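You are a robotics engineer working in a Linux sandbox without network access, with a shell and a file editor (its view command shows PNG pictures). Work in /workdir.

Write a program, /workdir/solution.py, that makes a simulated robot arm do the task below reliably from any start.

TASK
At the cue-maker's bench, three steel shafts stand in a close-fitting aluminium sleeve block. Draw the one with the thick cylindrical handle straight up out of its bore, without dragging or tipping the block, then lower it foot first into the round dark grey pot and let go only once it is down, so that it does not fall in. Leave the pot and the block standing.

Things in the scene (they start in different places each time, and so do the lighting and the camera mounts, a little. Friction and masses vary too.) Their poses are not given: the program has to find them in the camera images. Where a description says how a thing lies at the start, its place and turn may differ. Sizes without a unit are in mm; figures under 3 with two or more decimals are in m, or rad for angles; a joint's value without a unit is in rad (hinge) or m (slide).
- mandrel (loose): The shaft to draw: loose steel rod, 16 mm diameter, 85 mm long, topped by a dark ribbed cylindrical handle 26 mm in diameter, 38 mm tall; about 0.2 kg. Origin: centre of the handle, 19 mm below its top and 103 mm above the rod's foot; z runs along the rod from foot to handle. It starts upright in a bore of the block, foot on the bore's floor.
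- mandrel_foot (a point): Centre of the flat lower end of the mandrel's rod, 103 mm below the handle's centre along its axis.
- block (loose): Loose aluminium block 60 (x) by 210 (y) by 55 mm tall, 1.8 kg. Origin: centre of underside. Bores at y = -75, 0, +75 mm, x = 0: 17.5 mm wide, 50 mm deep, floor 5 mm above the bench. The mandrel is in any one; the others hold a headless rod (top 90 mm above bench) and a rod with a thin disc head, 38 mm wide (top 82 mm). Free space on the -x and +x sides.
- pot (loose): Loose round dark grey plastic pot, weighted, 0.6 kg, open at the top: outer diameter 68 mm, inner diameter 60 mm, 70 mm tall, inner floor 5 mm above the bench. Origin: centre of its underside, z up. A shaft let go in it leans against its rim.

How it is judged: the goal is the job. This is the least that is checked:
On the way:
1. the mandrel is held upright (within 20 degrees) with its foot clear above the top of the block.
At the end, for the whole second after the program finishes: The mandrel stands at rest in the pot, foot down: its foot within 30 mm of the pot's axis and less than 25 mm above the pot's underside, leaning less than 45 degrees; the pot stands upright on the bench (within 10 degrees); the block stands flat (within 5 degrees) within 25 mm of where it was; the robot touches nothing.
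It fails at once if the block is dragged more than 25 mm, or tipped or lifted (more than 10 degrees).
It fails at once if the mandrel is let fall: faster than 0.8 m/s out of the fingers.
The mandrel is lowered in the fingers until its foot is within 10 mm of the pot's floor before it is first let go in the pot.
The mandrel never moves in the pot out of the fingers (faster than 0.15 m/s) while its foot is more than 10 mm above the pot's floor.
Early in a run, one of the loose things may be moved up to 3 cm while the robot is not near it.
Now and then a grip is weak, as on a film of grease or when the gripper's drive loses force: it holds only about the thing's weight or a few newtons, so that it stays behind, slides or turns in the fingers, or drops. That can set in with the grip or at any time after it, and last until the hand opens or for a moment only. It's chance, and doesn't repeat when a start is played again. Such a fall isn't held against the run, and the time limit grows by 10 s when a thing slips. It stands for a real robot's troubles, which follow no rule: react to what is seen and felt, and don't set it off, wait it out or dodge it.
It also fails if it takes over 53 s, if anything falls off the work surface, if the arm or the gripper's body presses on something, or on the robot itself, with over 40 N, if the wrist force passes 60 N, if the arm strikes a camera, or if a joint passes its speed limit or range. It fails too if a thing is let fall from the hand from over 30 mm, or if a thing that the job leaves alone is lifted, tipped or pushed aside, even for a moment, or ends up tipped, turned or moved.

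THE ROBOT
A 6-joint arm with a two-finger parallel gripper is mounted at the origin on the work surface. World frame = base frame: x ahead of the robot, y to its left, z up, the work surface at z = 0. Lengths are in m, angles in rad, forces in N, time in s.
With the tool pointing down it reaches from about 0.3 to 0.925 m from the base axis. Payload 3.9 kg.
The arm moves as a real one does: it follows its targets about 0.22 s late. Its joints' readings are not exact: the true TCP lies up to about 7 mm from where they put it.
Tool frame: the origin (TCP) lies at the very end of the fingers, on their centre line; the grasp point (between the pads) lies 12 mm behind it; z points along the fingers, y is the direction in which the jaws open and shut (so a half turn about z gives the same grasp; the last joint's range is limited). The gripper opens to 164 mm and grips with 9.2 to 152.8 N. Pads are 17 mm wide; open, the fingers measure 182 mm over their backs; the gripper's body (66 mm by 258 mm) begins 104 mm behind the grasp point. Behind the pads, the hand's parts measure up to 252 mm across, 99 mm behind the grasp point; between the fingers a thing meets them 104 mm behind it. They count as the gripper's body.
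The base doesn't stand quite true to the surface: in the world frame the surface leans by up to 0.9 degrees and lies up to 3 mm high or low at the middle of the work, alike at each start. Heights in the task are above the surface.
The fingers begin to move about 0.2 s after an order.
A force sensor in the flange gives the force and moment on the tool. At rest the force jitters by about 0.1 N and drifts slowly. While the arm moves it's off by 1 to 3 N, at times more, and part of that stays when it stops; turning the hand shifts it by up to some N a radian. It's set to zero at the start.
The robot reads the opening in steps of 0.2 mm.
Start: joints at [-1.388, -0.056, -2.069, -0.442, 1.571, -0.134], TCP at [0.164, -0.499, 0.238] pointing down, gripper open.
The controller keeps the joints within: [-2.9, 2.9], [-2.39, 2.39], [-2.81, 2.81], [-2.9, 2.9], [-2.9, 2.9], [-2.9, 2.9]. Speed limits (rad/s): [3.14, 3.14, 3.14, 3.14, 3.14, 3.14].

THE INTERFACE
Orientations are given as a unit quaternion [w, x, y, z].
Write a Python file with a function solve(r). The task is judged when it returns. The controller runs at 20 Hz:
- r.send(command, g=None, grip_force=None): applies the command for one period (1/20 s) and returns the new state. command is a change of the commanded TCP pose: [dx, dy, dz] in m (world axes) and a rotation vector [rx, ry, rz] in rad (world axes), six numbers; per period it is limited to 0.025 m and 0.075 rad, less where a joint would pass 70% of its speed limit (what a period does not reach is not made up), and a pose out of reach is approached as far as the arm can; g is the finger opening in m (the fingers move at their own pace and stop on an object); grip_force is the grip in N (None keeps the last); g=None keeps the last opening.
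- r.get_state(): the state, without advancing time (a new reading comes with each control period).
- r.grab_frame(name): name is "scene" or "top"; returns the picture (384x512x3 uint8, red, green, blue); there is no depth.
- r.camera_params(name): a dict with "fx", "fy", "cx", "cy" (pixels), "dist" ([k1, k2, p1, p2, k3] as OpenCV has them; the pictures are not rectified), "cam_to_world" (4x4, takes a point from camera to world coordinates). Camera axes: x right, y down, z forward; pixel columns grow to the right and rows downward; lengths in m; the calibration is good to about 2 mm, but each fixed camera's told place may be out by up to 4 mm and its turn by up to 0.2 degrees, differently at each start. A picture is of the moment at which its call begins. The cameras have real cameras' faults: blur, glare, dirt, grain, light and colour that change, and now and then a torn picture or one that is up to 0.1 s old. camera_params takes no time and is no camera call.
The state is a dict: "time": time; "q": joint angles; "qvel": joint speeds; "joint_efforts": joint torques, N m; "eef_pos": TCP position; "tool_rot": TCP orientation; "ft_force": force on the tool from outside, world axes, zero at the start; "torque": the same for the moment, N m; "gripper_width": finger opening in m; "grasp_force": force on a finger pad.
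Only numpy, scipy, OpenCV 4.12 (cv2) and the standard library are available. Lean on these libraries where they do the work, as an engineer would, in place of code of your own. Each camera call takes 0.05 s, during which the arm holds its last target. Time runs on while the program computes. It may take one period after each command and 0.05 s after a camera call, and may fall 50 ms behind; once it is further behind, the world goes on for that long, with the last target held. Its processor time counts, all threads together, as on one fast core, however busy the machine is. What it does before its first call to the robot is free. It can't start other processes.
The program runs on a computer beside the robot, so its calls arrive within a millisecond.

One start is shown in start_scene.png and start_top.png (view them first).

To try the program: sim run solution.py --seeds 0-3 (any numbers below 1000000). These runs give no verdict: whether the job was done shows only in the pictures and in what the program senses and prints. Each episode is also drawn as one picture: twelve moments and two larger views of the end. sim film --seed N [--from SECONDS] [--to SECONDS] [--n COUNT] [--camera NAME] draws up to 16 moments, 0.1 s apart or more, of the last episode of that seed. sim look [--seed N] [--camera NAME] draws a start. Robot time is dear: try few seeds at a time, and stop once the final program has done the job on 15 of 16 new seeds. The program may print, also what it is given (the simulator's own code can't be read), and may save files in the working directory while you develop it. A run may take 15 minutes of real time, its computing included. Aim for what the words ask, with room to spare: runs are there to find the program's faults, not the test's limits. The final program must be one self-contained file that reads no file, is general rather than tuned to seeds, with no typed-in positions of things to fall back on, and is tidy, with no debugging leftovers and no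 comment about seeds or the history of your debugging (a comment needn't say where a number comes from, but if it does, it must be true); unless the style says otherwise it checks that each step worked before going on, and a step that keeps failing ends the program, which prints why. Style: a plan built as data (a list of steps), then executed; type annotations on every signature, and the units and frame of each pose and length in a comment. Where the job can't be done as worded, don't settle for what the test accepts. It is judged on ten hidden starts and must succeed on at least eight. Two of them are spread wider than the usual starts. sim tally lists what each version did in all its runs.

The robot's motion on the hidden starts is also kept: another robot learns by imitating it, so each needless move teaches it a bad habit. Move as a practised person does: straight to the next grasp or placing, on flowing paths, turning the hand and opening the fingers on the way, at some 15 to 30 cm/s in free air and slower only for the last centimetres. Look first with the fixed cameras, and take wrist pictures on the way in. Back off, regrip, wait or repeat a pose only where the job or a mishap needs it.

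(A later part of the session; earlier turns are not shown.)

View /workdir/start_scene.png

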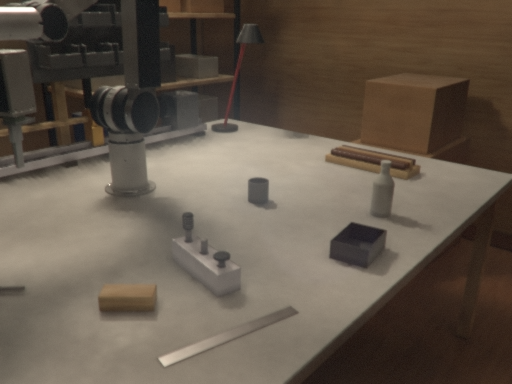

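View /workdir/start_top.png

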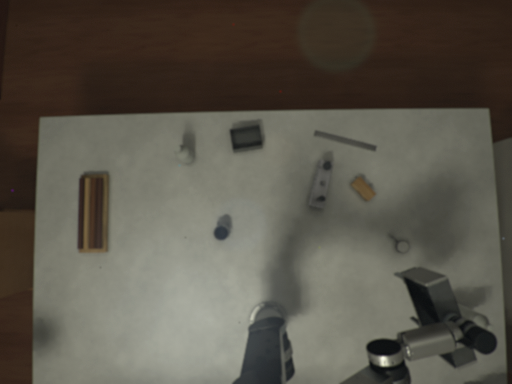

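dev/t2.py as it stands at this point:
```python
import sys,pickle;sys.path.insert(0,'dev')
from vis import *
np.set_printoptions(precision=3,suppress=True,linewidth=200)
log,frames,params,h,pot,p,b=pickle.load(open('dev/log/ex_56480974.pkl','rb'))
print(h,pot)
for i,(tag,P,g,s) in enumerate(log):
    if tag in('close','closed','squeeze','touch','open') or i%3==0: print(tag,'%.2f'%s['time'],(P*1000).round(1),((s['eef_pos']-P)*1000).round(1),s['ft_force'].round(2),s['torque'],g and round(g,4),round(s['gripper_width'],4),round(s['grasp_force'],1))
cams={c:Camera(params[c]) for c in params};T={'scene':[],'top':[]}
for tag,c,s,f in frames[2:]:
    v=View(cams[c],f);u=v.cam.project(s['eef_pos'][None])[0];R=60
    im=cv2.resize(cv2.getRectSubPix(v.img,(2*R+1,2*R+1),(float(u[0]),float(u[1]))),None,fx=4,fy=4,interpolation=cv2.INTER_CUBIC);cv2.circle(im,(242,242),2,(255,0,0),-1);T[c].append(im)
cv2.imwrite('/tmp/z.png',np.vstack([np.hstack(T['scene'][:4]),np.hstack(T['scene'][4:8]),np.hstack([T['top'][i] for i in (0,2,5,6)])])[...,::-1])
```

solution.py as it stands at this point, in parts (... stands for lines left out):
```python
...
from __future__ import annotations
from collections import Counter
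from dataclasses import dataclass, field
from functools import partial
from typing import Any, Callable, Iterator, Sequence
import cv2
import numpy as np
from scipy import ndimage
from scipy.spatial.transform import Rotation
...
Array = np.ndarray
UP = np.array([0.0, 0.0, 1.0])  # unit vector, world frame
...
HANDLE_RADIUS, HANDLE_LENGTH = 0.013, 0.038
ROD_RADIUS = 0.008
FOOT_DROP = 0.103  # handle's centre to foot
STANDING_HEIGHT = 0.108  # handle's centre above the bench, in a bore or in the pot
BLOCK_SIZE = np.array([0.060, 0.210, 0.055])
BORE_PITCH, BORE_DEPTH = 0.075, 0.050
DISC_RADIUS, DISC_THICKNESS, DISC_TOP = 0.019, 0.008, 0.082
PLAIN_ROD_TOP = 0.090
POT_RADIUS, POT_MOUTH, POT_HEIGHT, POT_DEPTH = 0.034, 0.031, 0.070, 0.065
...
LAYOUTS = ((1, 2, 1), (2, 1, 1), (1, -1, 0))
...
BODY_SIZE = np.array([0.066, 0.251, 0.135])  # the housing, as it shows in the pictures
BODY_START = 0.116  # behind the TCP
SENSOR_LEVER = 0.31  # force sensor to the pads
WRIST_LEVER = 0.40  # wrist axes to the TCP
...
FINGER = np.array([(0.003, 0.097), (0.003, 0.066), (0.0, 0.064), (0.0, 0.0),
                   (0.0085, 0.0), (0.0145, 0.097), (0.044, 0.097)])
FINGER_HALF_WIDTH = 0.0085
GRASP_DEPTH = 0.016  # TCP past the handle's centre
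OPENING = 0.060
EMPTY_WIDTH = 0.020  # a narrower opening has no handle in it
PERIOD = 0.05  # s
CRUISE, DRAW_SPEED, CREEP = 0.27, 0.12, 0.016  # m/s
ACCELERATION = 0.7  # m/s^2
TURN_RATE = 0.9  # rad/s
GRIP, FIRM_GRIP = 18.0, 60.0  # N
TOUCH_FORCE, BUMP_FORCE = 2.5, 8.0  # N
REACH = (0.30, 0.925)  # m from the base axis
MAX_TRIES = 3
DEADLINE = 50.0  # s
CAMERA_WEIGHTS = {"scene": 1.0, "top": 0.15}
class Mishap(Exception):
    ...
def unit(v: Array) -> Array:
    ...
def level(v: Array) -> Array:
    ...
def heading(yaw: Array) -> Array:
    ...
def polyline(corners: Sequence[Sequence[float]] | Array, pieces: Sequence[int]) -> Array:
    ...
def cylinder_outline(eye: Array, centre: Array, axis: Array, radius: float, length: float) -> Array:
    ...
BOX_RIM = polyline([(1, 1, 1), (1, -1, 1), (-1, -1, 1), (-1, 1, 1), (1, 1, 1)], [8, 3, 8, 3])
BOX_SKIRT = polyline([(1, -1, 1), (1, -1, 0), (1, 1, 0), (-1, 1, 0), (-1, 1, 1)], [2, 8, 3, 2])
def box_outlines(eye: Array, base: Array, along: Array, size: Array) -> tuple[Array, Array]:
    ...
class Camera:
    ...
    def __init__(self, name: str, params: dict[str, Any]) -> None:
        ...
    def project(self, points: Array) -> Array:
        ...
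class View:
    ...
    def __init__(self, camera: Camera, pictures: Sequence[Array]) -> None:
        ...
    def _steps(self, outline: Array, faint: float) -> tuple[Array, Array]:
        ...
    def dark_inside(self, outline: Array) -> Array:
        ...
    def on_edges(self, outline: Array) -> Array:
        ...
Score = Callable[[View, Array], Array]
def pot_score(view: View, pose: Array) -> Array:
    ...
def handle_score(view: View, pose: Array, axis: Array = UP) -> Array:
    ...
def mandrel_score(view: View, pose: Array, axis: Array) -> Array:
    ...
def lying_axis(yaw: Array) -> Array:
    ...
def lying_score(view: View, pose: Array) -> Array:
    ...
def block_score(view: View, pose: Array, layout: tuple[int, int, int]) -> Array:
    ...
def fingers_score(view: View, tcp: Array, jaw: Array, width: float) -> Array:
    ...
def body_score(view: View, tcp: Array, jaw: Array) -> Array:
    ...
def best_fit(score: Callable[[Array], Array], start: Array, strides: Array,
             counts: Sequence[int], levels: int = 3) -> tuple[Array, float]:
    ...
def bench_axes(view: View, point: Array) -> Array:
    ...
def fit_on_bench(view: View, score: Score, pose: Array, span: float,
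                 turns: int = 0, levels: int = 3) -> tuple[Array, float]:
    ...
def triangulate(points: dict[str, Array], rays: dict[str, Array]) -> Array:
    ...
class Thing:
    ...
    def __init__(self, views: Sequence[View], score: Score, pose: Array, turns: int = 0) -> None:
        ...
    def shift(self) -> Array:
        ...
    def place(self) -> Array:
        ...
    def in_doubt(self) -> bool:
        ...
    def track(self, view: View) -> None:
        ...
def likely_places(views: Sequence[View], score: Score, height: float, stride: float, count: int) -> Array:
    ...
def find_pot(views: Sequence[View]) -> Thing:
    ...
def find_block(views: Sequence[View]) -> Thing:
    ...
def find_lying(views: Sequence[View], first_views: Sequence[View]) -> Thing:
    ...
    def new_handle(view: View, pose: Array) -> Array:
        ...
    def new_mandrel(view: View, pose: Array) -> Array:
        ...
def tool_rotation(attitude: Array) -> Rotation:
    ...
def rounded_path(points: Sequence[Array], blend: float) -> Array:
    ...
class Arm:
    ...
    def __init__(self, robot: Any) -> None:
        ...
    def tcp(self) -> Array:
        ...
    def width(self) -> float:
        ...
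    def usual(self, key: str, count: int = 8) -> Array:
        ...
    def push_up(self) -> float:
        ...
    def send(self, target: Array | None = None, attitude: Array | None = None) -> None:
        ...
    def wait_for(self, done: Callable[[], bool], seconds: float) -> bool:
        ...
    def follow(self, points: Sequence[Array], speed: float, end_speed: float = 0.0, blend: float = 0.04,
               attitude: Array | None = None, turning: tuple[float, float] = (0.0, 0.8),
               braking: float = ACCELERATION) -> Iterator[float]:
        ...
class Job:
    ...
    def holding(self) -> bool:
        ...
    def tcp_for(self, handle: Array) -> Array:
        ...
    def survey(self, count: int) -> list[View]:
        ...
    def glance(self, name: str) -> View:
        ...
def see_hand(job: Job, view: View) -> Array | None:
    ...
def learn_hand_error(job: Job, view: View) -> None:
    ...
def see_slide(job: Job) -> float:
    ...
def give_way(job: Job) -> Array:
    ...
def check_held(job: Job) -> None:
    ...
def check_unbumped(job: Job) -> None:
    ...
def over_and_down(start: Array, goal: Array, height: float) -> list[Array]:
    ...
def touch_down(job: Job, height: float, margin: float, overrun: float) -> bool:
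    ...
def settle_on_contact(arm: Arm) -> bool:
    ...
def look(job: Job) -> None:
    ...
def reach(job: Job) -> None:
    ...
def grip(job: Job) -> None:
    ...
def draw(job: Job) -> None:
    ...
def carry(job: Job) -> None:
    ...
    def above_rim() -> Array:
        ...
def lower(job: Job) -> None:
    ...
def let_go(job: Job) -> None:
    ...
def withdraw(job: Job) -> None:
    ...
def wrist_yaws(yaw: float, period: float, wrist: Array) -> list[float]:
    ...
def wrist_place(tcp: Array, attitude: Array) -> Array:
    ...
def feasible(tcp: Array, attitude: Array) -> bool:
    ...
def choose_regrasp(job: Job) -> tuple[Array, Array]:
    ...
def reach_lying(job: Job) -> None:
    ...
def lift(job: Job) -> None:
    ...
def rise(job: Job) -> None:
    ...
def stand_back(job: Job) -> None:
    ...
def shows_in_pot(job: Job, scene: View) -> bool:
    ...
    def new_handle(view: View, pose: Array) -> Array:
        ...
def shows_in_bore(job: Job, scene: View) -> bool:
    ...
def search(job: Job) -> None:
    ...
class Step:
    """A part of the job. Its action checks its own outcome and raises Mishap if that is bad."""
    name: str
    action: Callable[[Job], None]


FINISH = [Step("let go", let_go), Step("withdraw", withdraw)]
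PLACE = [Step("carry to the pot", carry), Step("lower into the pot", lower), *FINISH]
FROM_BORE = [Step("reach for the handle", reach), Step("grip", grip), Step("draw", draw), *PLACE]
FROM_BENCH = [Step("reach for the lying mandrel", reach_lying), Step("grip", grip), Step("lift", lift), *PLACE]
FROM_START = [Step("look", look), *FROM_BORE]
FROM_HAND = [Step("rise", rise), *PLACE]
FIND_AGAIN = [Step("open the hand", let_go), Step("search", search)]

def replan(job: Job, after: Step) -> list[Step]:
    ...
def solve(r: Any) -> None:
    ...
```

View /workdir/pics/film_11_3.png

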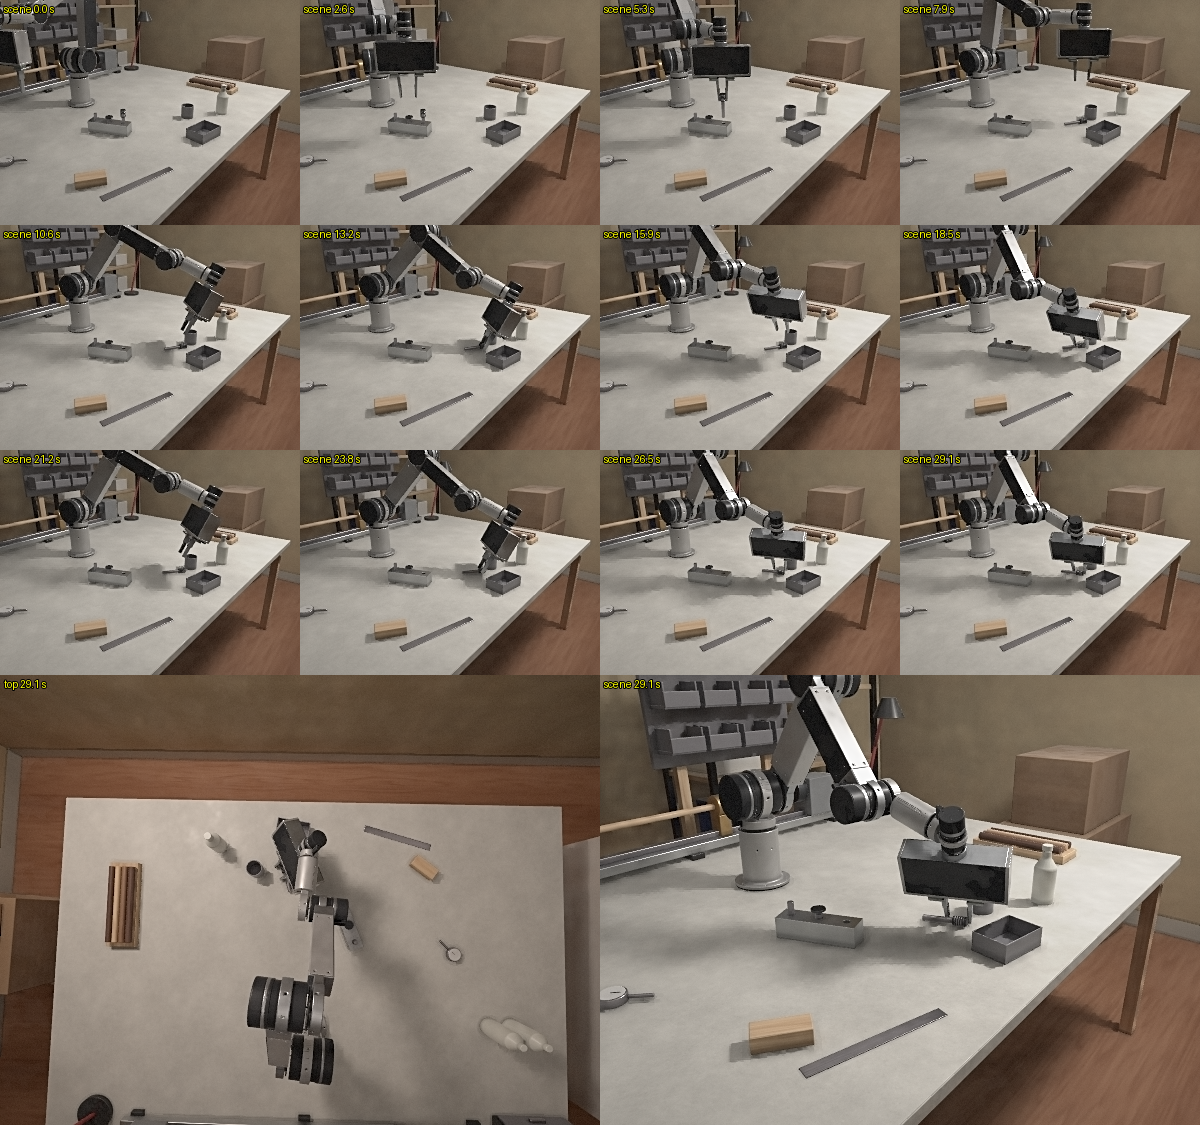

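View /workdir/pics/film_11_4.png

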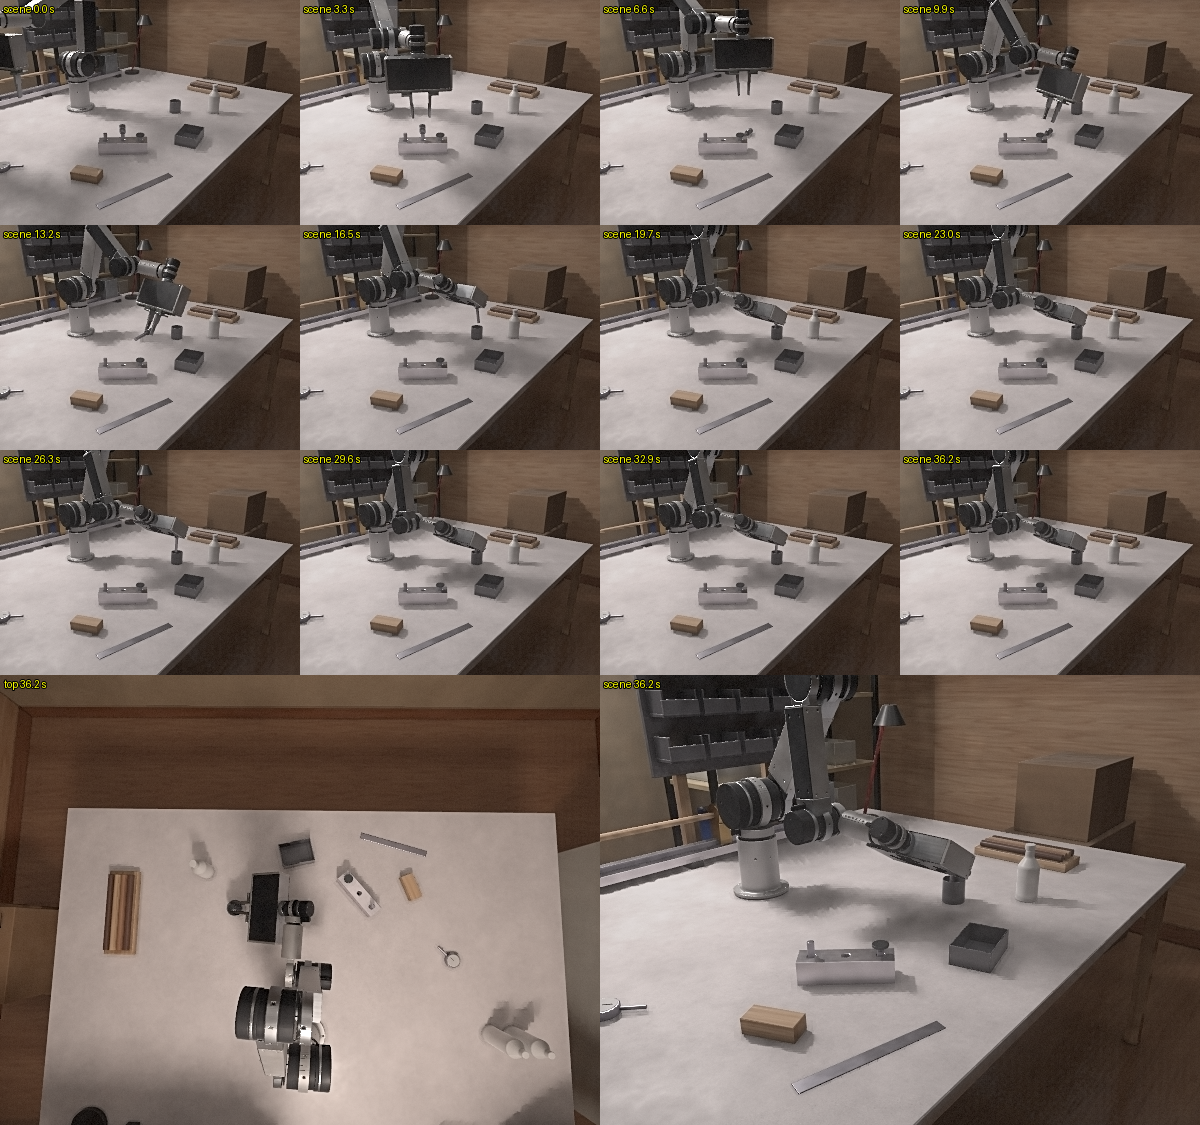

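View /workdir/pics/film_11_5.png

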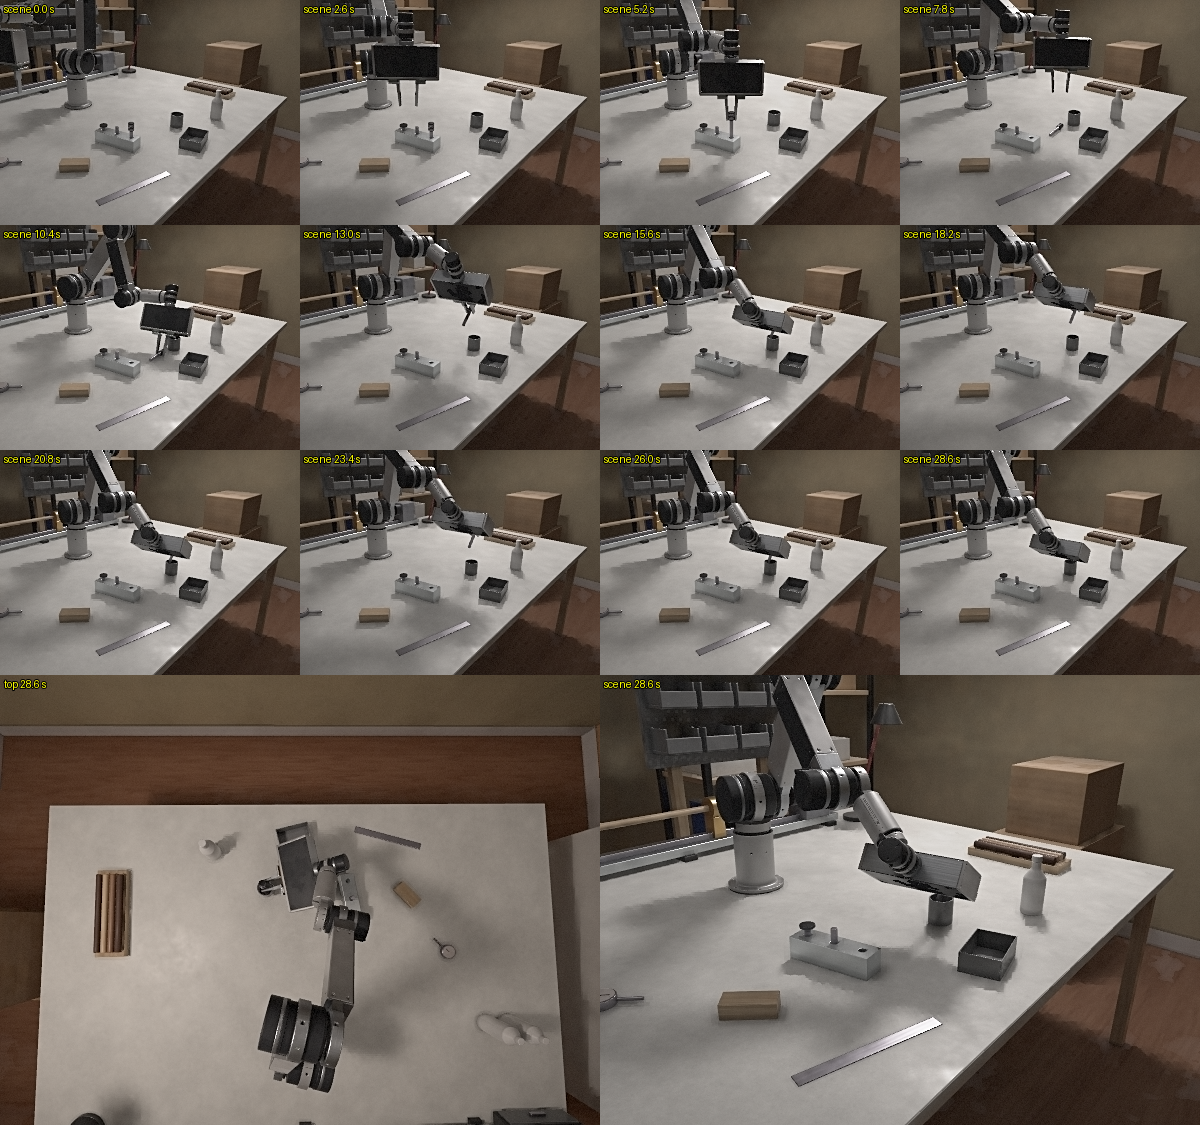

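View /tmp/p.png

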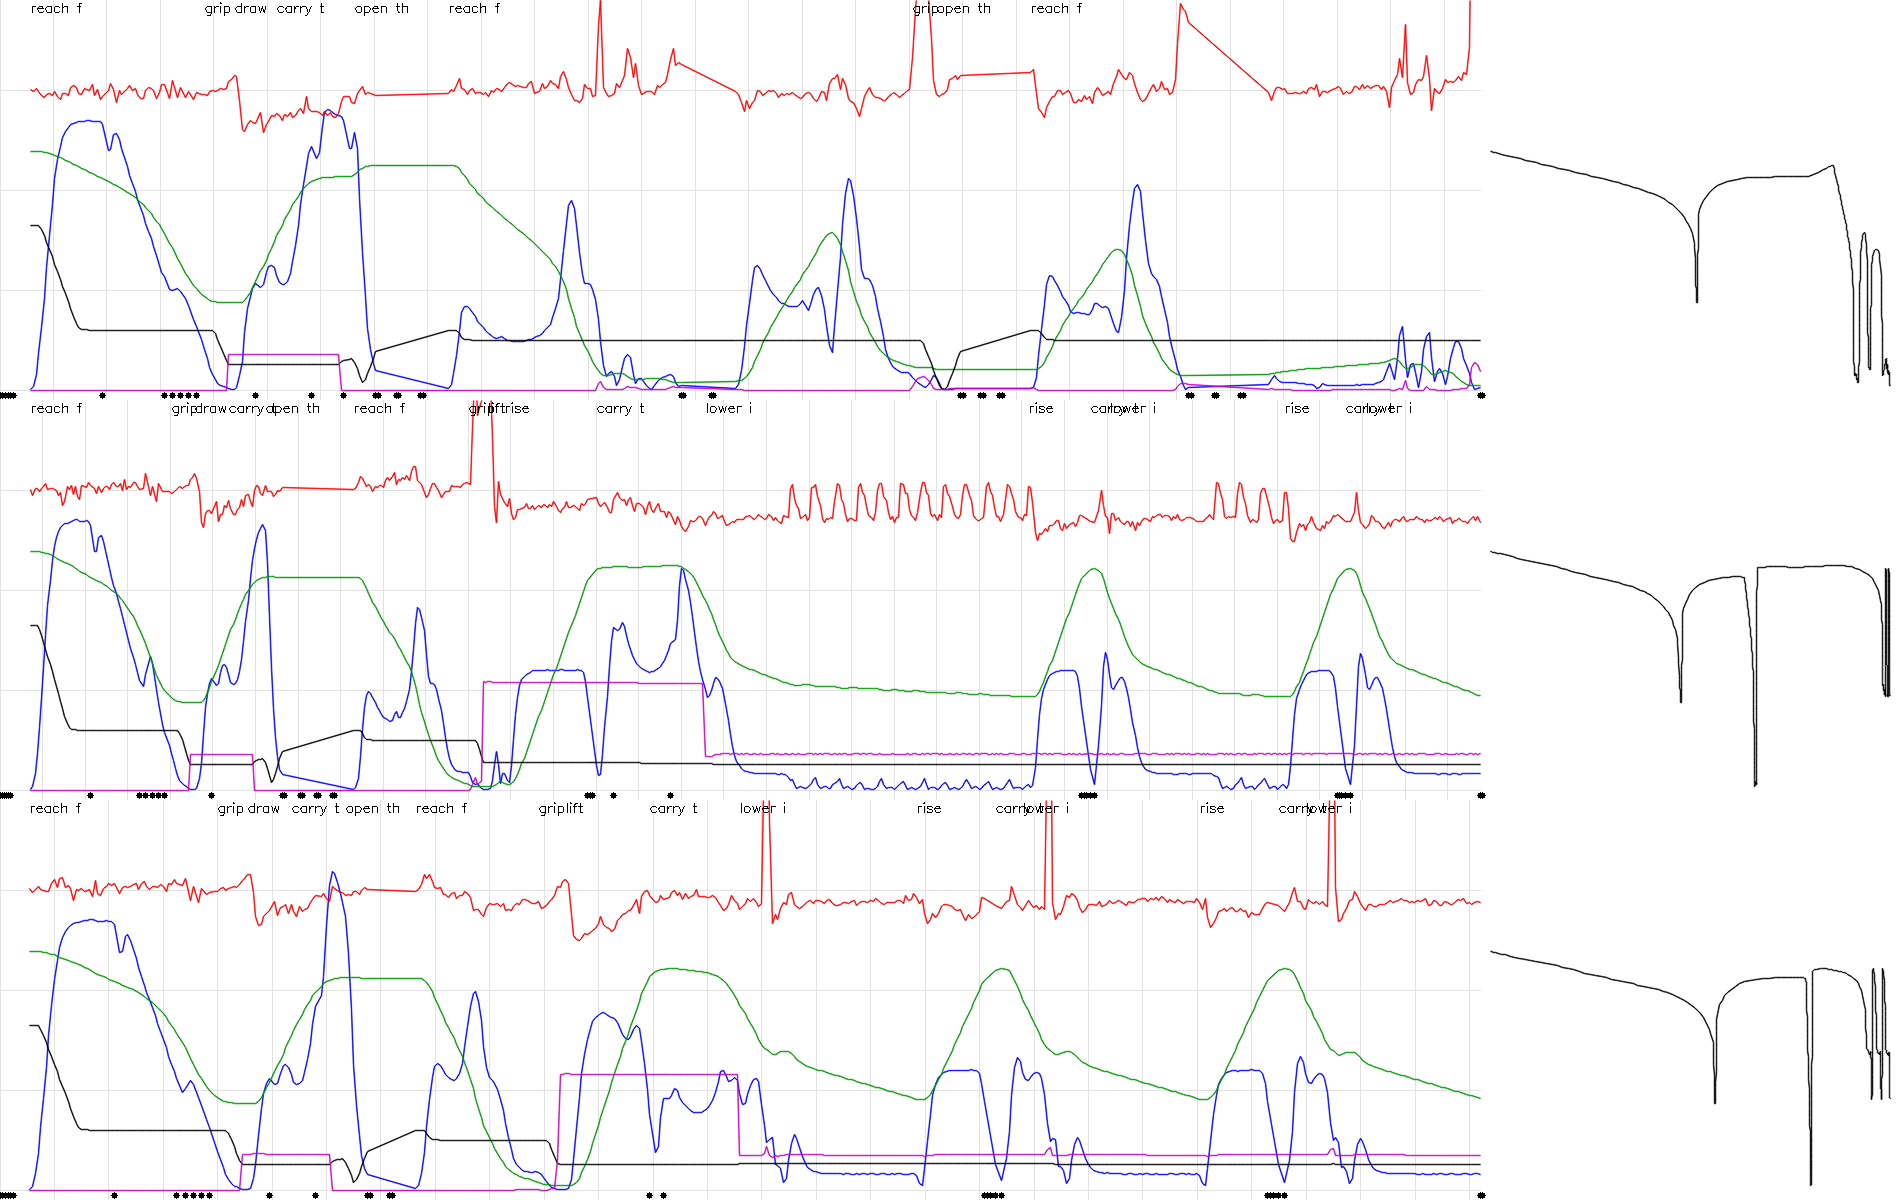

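```bash
cd /workdir; sim film --seed 4 --from 11.0 --to 17 --n 12; sim film --seed 5 --from 10 --to 14.4 --n 12
python3 - <<'E'
import pickle,numpy as np
np.set_printoptions(precision=3,suppress=True,linewidth=200)
for tag,a,b in ((63176429,10.8,14.2),(51085877,9.8,12)):
    log,frames,params=pickle.load(open(f'dev/log/{tag}.pkl','rb'))
    for l in log[::2]:
        s=l[4]
        if a<s['time']<b: print(l[0][:6],'%.2f'%s['time'],s['eef_pos'],s['ft_force'],s['torque'],round(s['gripper_width'],4),round(s['grasp_force'],1))
E
```

```text
picture: /workdir/pics/part_0_4.png
picture: /workdir/pics/part_1_5.png
reach  10.81 [ 0.577 -0.035  0.009] [-0.363  2.107  0.249] [ 1.184 -0.157 -0.008] 0.05 0.0
reach  10.91 [ 0.577 -0.035  0.007] [-0.392  2.6    0.649] [ 1.195 -0.149 -0.019] 0.05 0.0
grip 11.01 [ 0.577 -0.035  0.005] [-0.377  2.743  0.639] [ 1.199 -0.156 -0.007] 0.05 0.0
grip 11.11 [ 0.577 -0.035  0.004] [-2.835  3.917  6.256] [ 0.887  0.518 -0.361] 0.05 2.9
grip 11.21 [ 0.578 -0.035  0.004] [1.506 2.518 7.459] [ 0.467 -0.51   0.19 ] 0.0467 3.0
grip 11.31 [ 0.578 -0.036  0.004] [0.214 2.554 8.812] [ 0.161 -0.174  0.06 ] 0.0339 4.4
grip 11.41 [ 0.578 -0.036  0.004] [-0.887  3.13  10.387] [ 0.125  0.053 -0.063] 0.0271 54.0
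lift 11.51 [ 0.578 -0.036  0.004] [-1.02   3.043 10.766] [ 0.092  0.155 -0.098] 0.0271 54.1
lift 11.61 [ 0.577 -0.035  0.004] [-0.154  2.313 -1.69 ] [ 1.401 -0.229  0.011] 0.0271 53.6
lift 11.71 [ 0.576 -0.035  0.008] [-0.414  2.515  0.846] [ 1.286 -0.106 -0.043] 0.0271 53.5
lift 11.81 [ 0.576 -0.035  0.008] [ 0.163  2.56  -0.852] [ 1.434 -0.19  -0.012] 0.0271 53.5
rise 11.91 [ 0.577 -0.035  0.006] [-0.224  2.367 -1.636] [ 1.455 -0.211 -0.01 ] 0.0271 53.6
rise 12.01 [ 0.577 -0.036  0.007] [ 0.116  2.234 -2.388] [ 1.502 -0.223  0.   ] 0.0271 53.6
rise 12.11 [ 0.577 -0.036  0.012] [-0.192  2.255 -2.796] [ 1.491 -0.196 -0.032] 0.0271 53.6
rise 12.21 [ 0.578 -0.036  0.021] [-0.68   2.506 -1.969] [ 1.445 -0.189 -0.006] 0.0271 53.5
rise 12.31 [ 0.578 -0.036  0.032] [-0.497  2.235 -1.742] [ 1.427 -0.194 -0.003] 0.0271 53.5
rise 12.41 [ 0.578 -0.036  0.043] [-0.239  2.276 -1.801] [ 1.443 -0.19  -0.02 ] 0.0271 53.5
rise 12.51 [ 0.578 -0.036  0.055] [ 0.099  2.053 -1.546] [ 1.434 -0.184 -0.012] 0.0271 53.5
rise 12.61 [ 0.578 -0.036  0.067] [-0.043  2.889 -1.72 ] [ 1.436 -0.185 -0.017] 0.0271 53.5
rise 12.71 [ 0.578 -0.036  0.079] [-0.259  2.457 -1.764] [ 1.425 -0.181 -0.016] 0.0271 53.5
rise 12.81 [ 0.578 -0.036  0.091] [ 0.132  2.254 -1.523] [ 1.421 -0.186 -0.011] 0.0271 53.5
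rise 12.91 [ 0.578 -0.036  0.103] [-0.377  2.106 -1.469] [ 1.424 -0.177 -0.015] 0.0271 53.5
rise 13.01 [ 0.578 -0.036  0.115] [ 0.064  2.561 -1.136] [ 1.435 -0.187 -0.017] 0.0271 53.5
rise 13.11 [ 0.578 -0.036  0.127] [-0.072  2.657 -2.086] [ 1.427 -0.191 -0.009] 0.0271 53.5
rise 13.21 [ 0.578 -0.036  0.139] [ 0.297  2.981 -1.864] [ 1.435 -0.192 -0.012] 0.0271 53.5
rise 13.31 [ 0.578 -0.036  0.151] [-0.452  2.959 -1.164] [ 1.43  -0.187 -0.012] 0.0271 53.5
rise 13.41 [ 0.578 -0.036  0.163] [-0.32   2.85  -1.777] [ 1.43  -0.177 -0.018] 0.0271 53.5
rise 13.51 [ 0.578 -0.036  0.175] [-0.396  2.382 -1.614] [ 1.433 -0.187 -0.014] 0.0271 53.5
rise 13.61 [ 0.578 -0.036  0.187] [-0.153  2.808 -2.071] [ 1.43  -0.191 -0.008] 0.0271 53.5
rise 13.71 [ 0.578 -0.036  0.199] [-0.455  2.658 -1.561] [ 1.422 -0.186 -0.014] 0.0271 53.5
rise 13.81 [ 0.578 -0.036  0.21 ] [-0.024  2.045 -0.929] [ 1.364 -0.186 -0.012] 0.0271 53.5
carry  14.06 [ 0.578 -0.036  0.221] [-0.385  2.529 -1.348] [ 1.403 -0.19  -0.008] 0.0271 53.5
carry  14.16 [ 0.577 -0.035  0.222] [ 0.434  1.279 -1.472] [ 1.289 -0.211  0.013] 0.0271 53.5
grip 9.89 [0.615 0.03  0.007] [-0.581  2.197 -1.193] [1.197 0.408 0.073] 0.05 0.0
grip 9.99 [0.615 0.03  0.006] [-0.165  1.778 -1.727] [1.204 0.407 0.088] 0.05 0.0
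grip 10.09 [0.615 0.03  0.005] [-0.128  2.168 -1.188] [1.158 0.36  0.086] 0.0467 0.3
grip 10.19 [0.615 0.03  0.005] [ 0.725  2.084 -0.544] [1.105 0.148 0.167] 0.0339 0.6
grip 10.29 [0.615 0.03  0.005] [0.835 2.472 0.205] [1.114 0.014 0.236] 0.0251 57.8
lift 10.39 [0.615 0.03  0.005] [0.269 2.373 1.047] [1.005 0.182 0.135] 0.0251 58.0
lift 10.49 [0.615 0.03  0.005] [ 0.718  2.352 -2.413] [1.31  0.185 0.193] 0.0251 57.8
lift 10.59 [0.615 0.03  0.008] [-0.409  1.799 -4.953] [1.448 0.49  0.068] 0.0251 57.8
lift 10.69 [0.615 0.03  0.017] [-0.572  2.165 -4.812] [1.437 0.461 0.084] 0.0251 57.8
lift 10.79 [0.615 0.03  0.031] [-0.059  2.149 -4.472] [1.419 0.497 0.083] 0.0251 57.8
lift 10.89 [0.615 0.03  0.047] [-0.726  1.63  -4.053] [1.37  0.459 0.087] 0.0251 57.8
lift 10.99 [0.615 0.03  0.064] [-0.315  1.863 -3.393] [1.383 0.468 0.088] 0.0251 57.8
lift 11.09 [0.615 0.03  0.082] [-0.082  1.962 -3.458] [1.354 0.475 0.088] 0.0251 57.8
lift 11.19 [0.615 0.031 0.099] [-0.49   2.842 -3.812] [1.431 0.483 0.07 ] 0.0251 57.8
lift 11.29 [0.615 0.031 0.117] [-1.117  3.712 -3.983] [1.351 0.446 0.089] 0.0251 57.8
lift 11.39 [0.616 0.031 0.133] [-0.382  2.584 -2.747] [1.137 0.334 0.075] 0.0251 57.8
lift 11.49 [0.616 0.031 0.149] [-0.298  2.069 -2.391] [0.877 0.242 0.059] 0.0251 57.8
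lift 11.59 [0.615 0.031 0.164] [ 0.827  1.902 -2.09 ] [0.668 0.134 0.037] 0.0251 57.8
lift 11.69 [0.615 0.031 0.18 ] [ 0.17  -0.131 -0.99 ] [0.358 0.039 0.022] 0.0251 57.9
lift 11.79 [0.615 0.03  0.196] [ 0.12  -1.062 -0.675] [ 0.089 -0.04  -0.009] 0.0251 57.8
lift 11.89 [0.615 0.03  0.209] [ 0.801 -1.191 -0.021] [ 0.014 -0.026 -0.007] 0.0251 57.8
```

View /workdir/pics/part_0_4.png

View /workdir/pics/part_1_5.png

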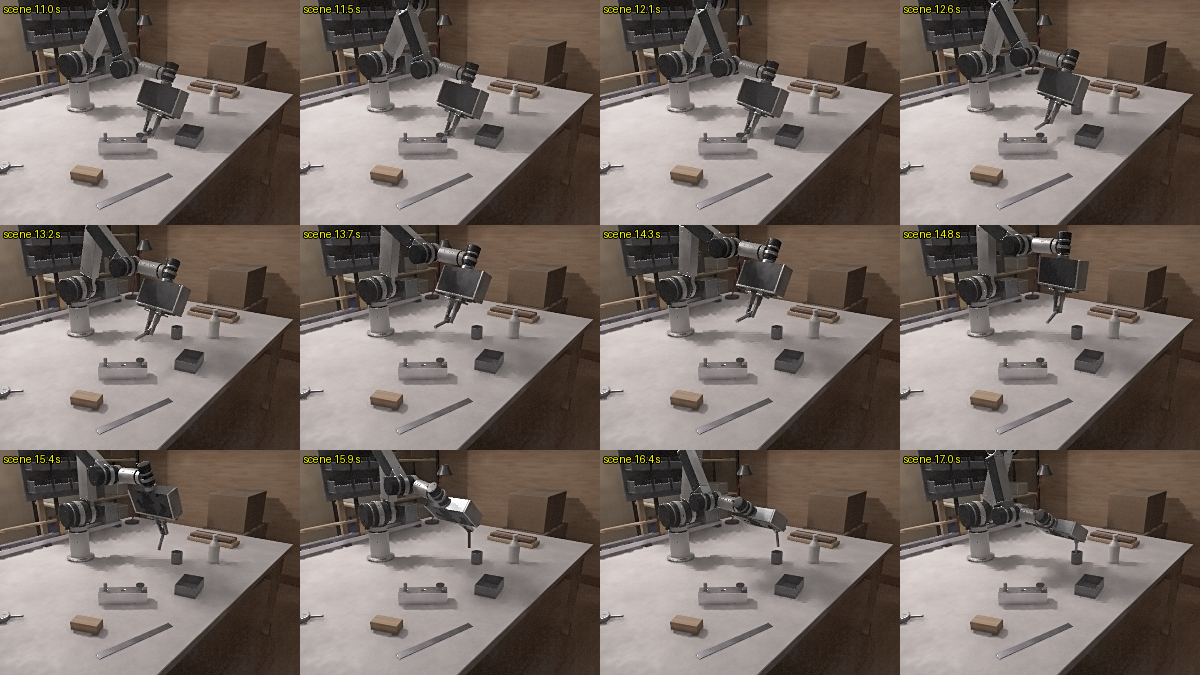

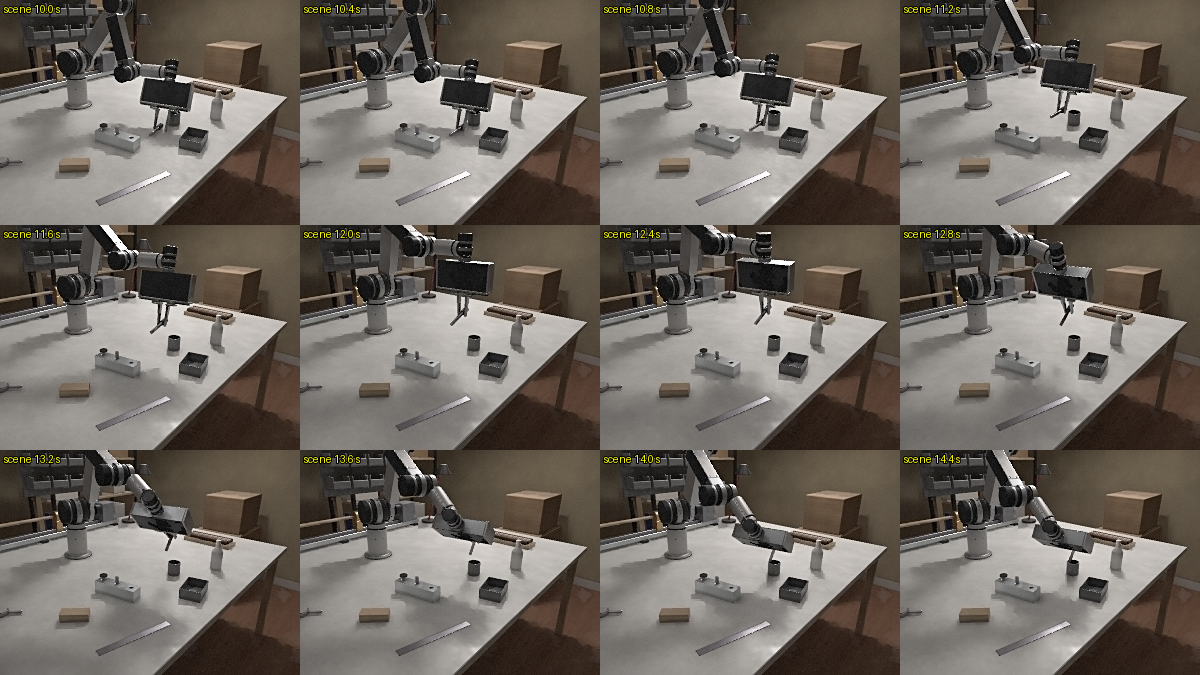

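```bash
cd /workdir; cat > dev/t7.py <<'E'
import sys,pickle;sys.path.insert(0,'.')
from solution import *
np.set_printoptions(precision=2,suppress=True,linewidth=200)
def tile(cam,f,c,lines,R,txt,S=320):
    img=cv2.remap(f,*cam.maps,cv2.INTER_LINEAR);u=np.round(cam.project(c));Z=S/(2*R+1)
    im=cv2.getRectSubPix(img,(2*R+1,2*R+1),tuple(map(float,u)));im=cv2.convertScaleAbs(im,alpha=140/max(1,np.median(im)));im=cv2.resize(im,(S,S),interpolation=cv2.INTER_CUBIC)
    for l in lines:
        for w in cam.project(l): cv2.circle(im,tuple(np.round((w-u+R+.5)*Z).astype(int)),1,(255,0,0),-1)
    cv2.putText(im,txt,(3,15),0,.5,(0,0,255),1);return im
def mand(cam,p,a): return [cylinder_outline(cam.eye,p,a,.013,.038),cylinder_outline(cam.eye,p-a*.061,a,.008,.084)]
if __name__=='__main__':
  T=[]
  for tag in sys.argv[1:]:
    log,frames,params=pickle.load(open(f'dev/log/{tag}.pkl','rb'))
    cams={c:Camera(c,params[c]) for c in params}
    V0=[View(cams[c],[f[3] for f in frames[:6] if f[1]==c]) for c in cams]
    fr=[f for f in frames if f[0]=='search']
    for i in list(range(0,len(fr),2))[:3]:
        V=[View(cams[f[1]],[f[3]]) for f in fr[i:i+2]];m=find_lying(V,V0);print(tag,m.place*1e3,m.quality,m.fits)
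        for f in fr[i:i+2]:
            p=m.fits[f[1]][0];T.append(tile(cams[f[1]],f[3],p[:3],mand(cams[f[1]],p[:3],lying_axis(p[3])),50 if f[1]=='scene' else 35,'%s %.2f'%(tag,m.quality)))
    T+=[T[0]*0]*(-len(T)%6)
    for f in [f for f in frames if f[0] in('rise','carry to the pot') and f[2]['time']>10 and f[1]=='scene'][:6]:
        s=f[2];R=Rotation.from_quat(s['tool_rot'],scalar_first=True);print(s['time'],R.as_euler('ZYX',degrees=True))
        T.append(tile(cams[f[1]],f[3],s['eef_pos']-UP*.03,mand(cams[f[1]],s['eef_pos'],UP),50,'%.1f'%s['time']))
    T+=[T[0]*0]*(-len(T)%6)
  cv2.imwrite('/tmp/z.png',np.vstack([np.hstack(T[i:i+6]) for i in range(0,len(T),6)])[...,::-1])
E
python3 dev/t7.py 55270178 63176429 51085877
```

View /tmp/z.png

```text
55270178 [612.63  80.11   4.38] 0.46038009226322174 {'scene': (array([0.62, 0.06, 0.01, 4.01]), 0.52427077293396), 'top': (array([0.62, 0.08, 0.01, 3.74]), 0.3964894115924835)}
55270178 [676.26 134.86   7.8 ] 0.5128598362207413 {'scene': (array([0.68, 0.13, 0.01, 0.73]), 0.6394925117492676), 'top': (array([0.67, 0.13, 0.01, 0.99]), 0.38622716069221497)}
55270178 [676.01 135.71   6.33] 0.5232986658811569 {'scene': (array([0.68, 0.12, 0.01, 0.73]), 0.6407793164253235), 'top': (array([0.67, 0.13, 0.01, 1.02]), 0.40581801533699036)}
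63176429 [574.01 -23.61  16.09] 0.5618165135383606 {'scene': (array([ 0.57, -0.02,  0.01,  1.43]), 0.5147453546524048), 'top': (array([ 0.58, -0.02,  0.01,  1.43]), 0.6088876724243164)}
63176429 [578.73 -28.32  19.96] 0.5560104250907898 {'scene': (array([ 0.57, -0.02,  0.01,  1.87]), 0.5682117342948914), 'top': (array([ 0.58, -0.03,  0.01,  2.02]), 0.5438091158866882)}
63176429 [574.35 -23.77  16.6 ] 0.5585953295230865 {'scene': (array([ 0.57, -0.02,  0.01,  1.43]), 0.5185867547988892), 'top': (array([ 0.57, -0.02,  0.01,  1.43]), 0.5986039042472839)}
13.8083 [ -98.48  -27.98 -179.94]
13.9083 [ -98.48  -27.98 -179.93]
15.7583 [-93.35  41.3  179.97]
25.4083 [ -92.41   58.56 -180.  ]
25.5083 [ -92.39   58.56 -179.97]
25.7083 [-92.44  58.56 179.97]
51085877 [616.23  37.24  15.58] 0.49347541281489193 {'scene': (array([0.61, 0.04, 0.01, 1.71]), 0.6526176333427429), 'top': (array([0.63, 0.04, 0.01, 1.99]), 0.3889557719230652)}
51085877 [615.7   38.47  14.82] 0.4518041185807421 {'scene': (array([0.61, 0.04, 0.01, 1.71]), 0.6415836215019226), 'top': (array([0.63, 0.05, 0.01, 2.02]), 0.3798437714576721)}
12.1917 [-79.17   1.3  179.95]
18.0917 [ -79.2    58.58 -179.96]
18.1917 [ -79.19   58.57 -179.95]
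18.3917 [-79.26  58.6  179.96]
23.2917 [ -79.19   58.58 -179.95]
23.3917 [ -79.18   58.58 -179.94]
```

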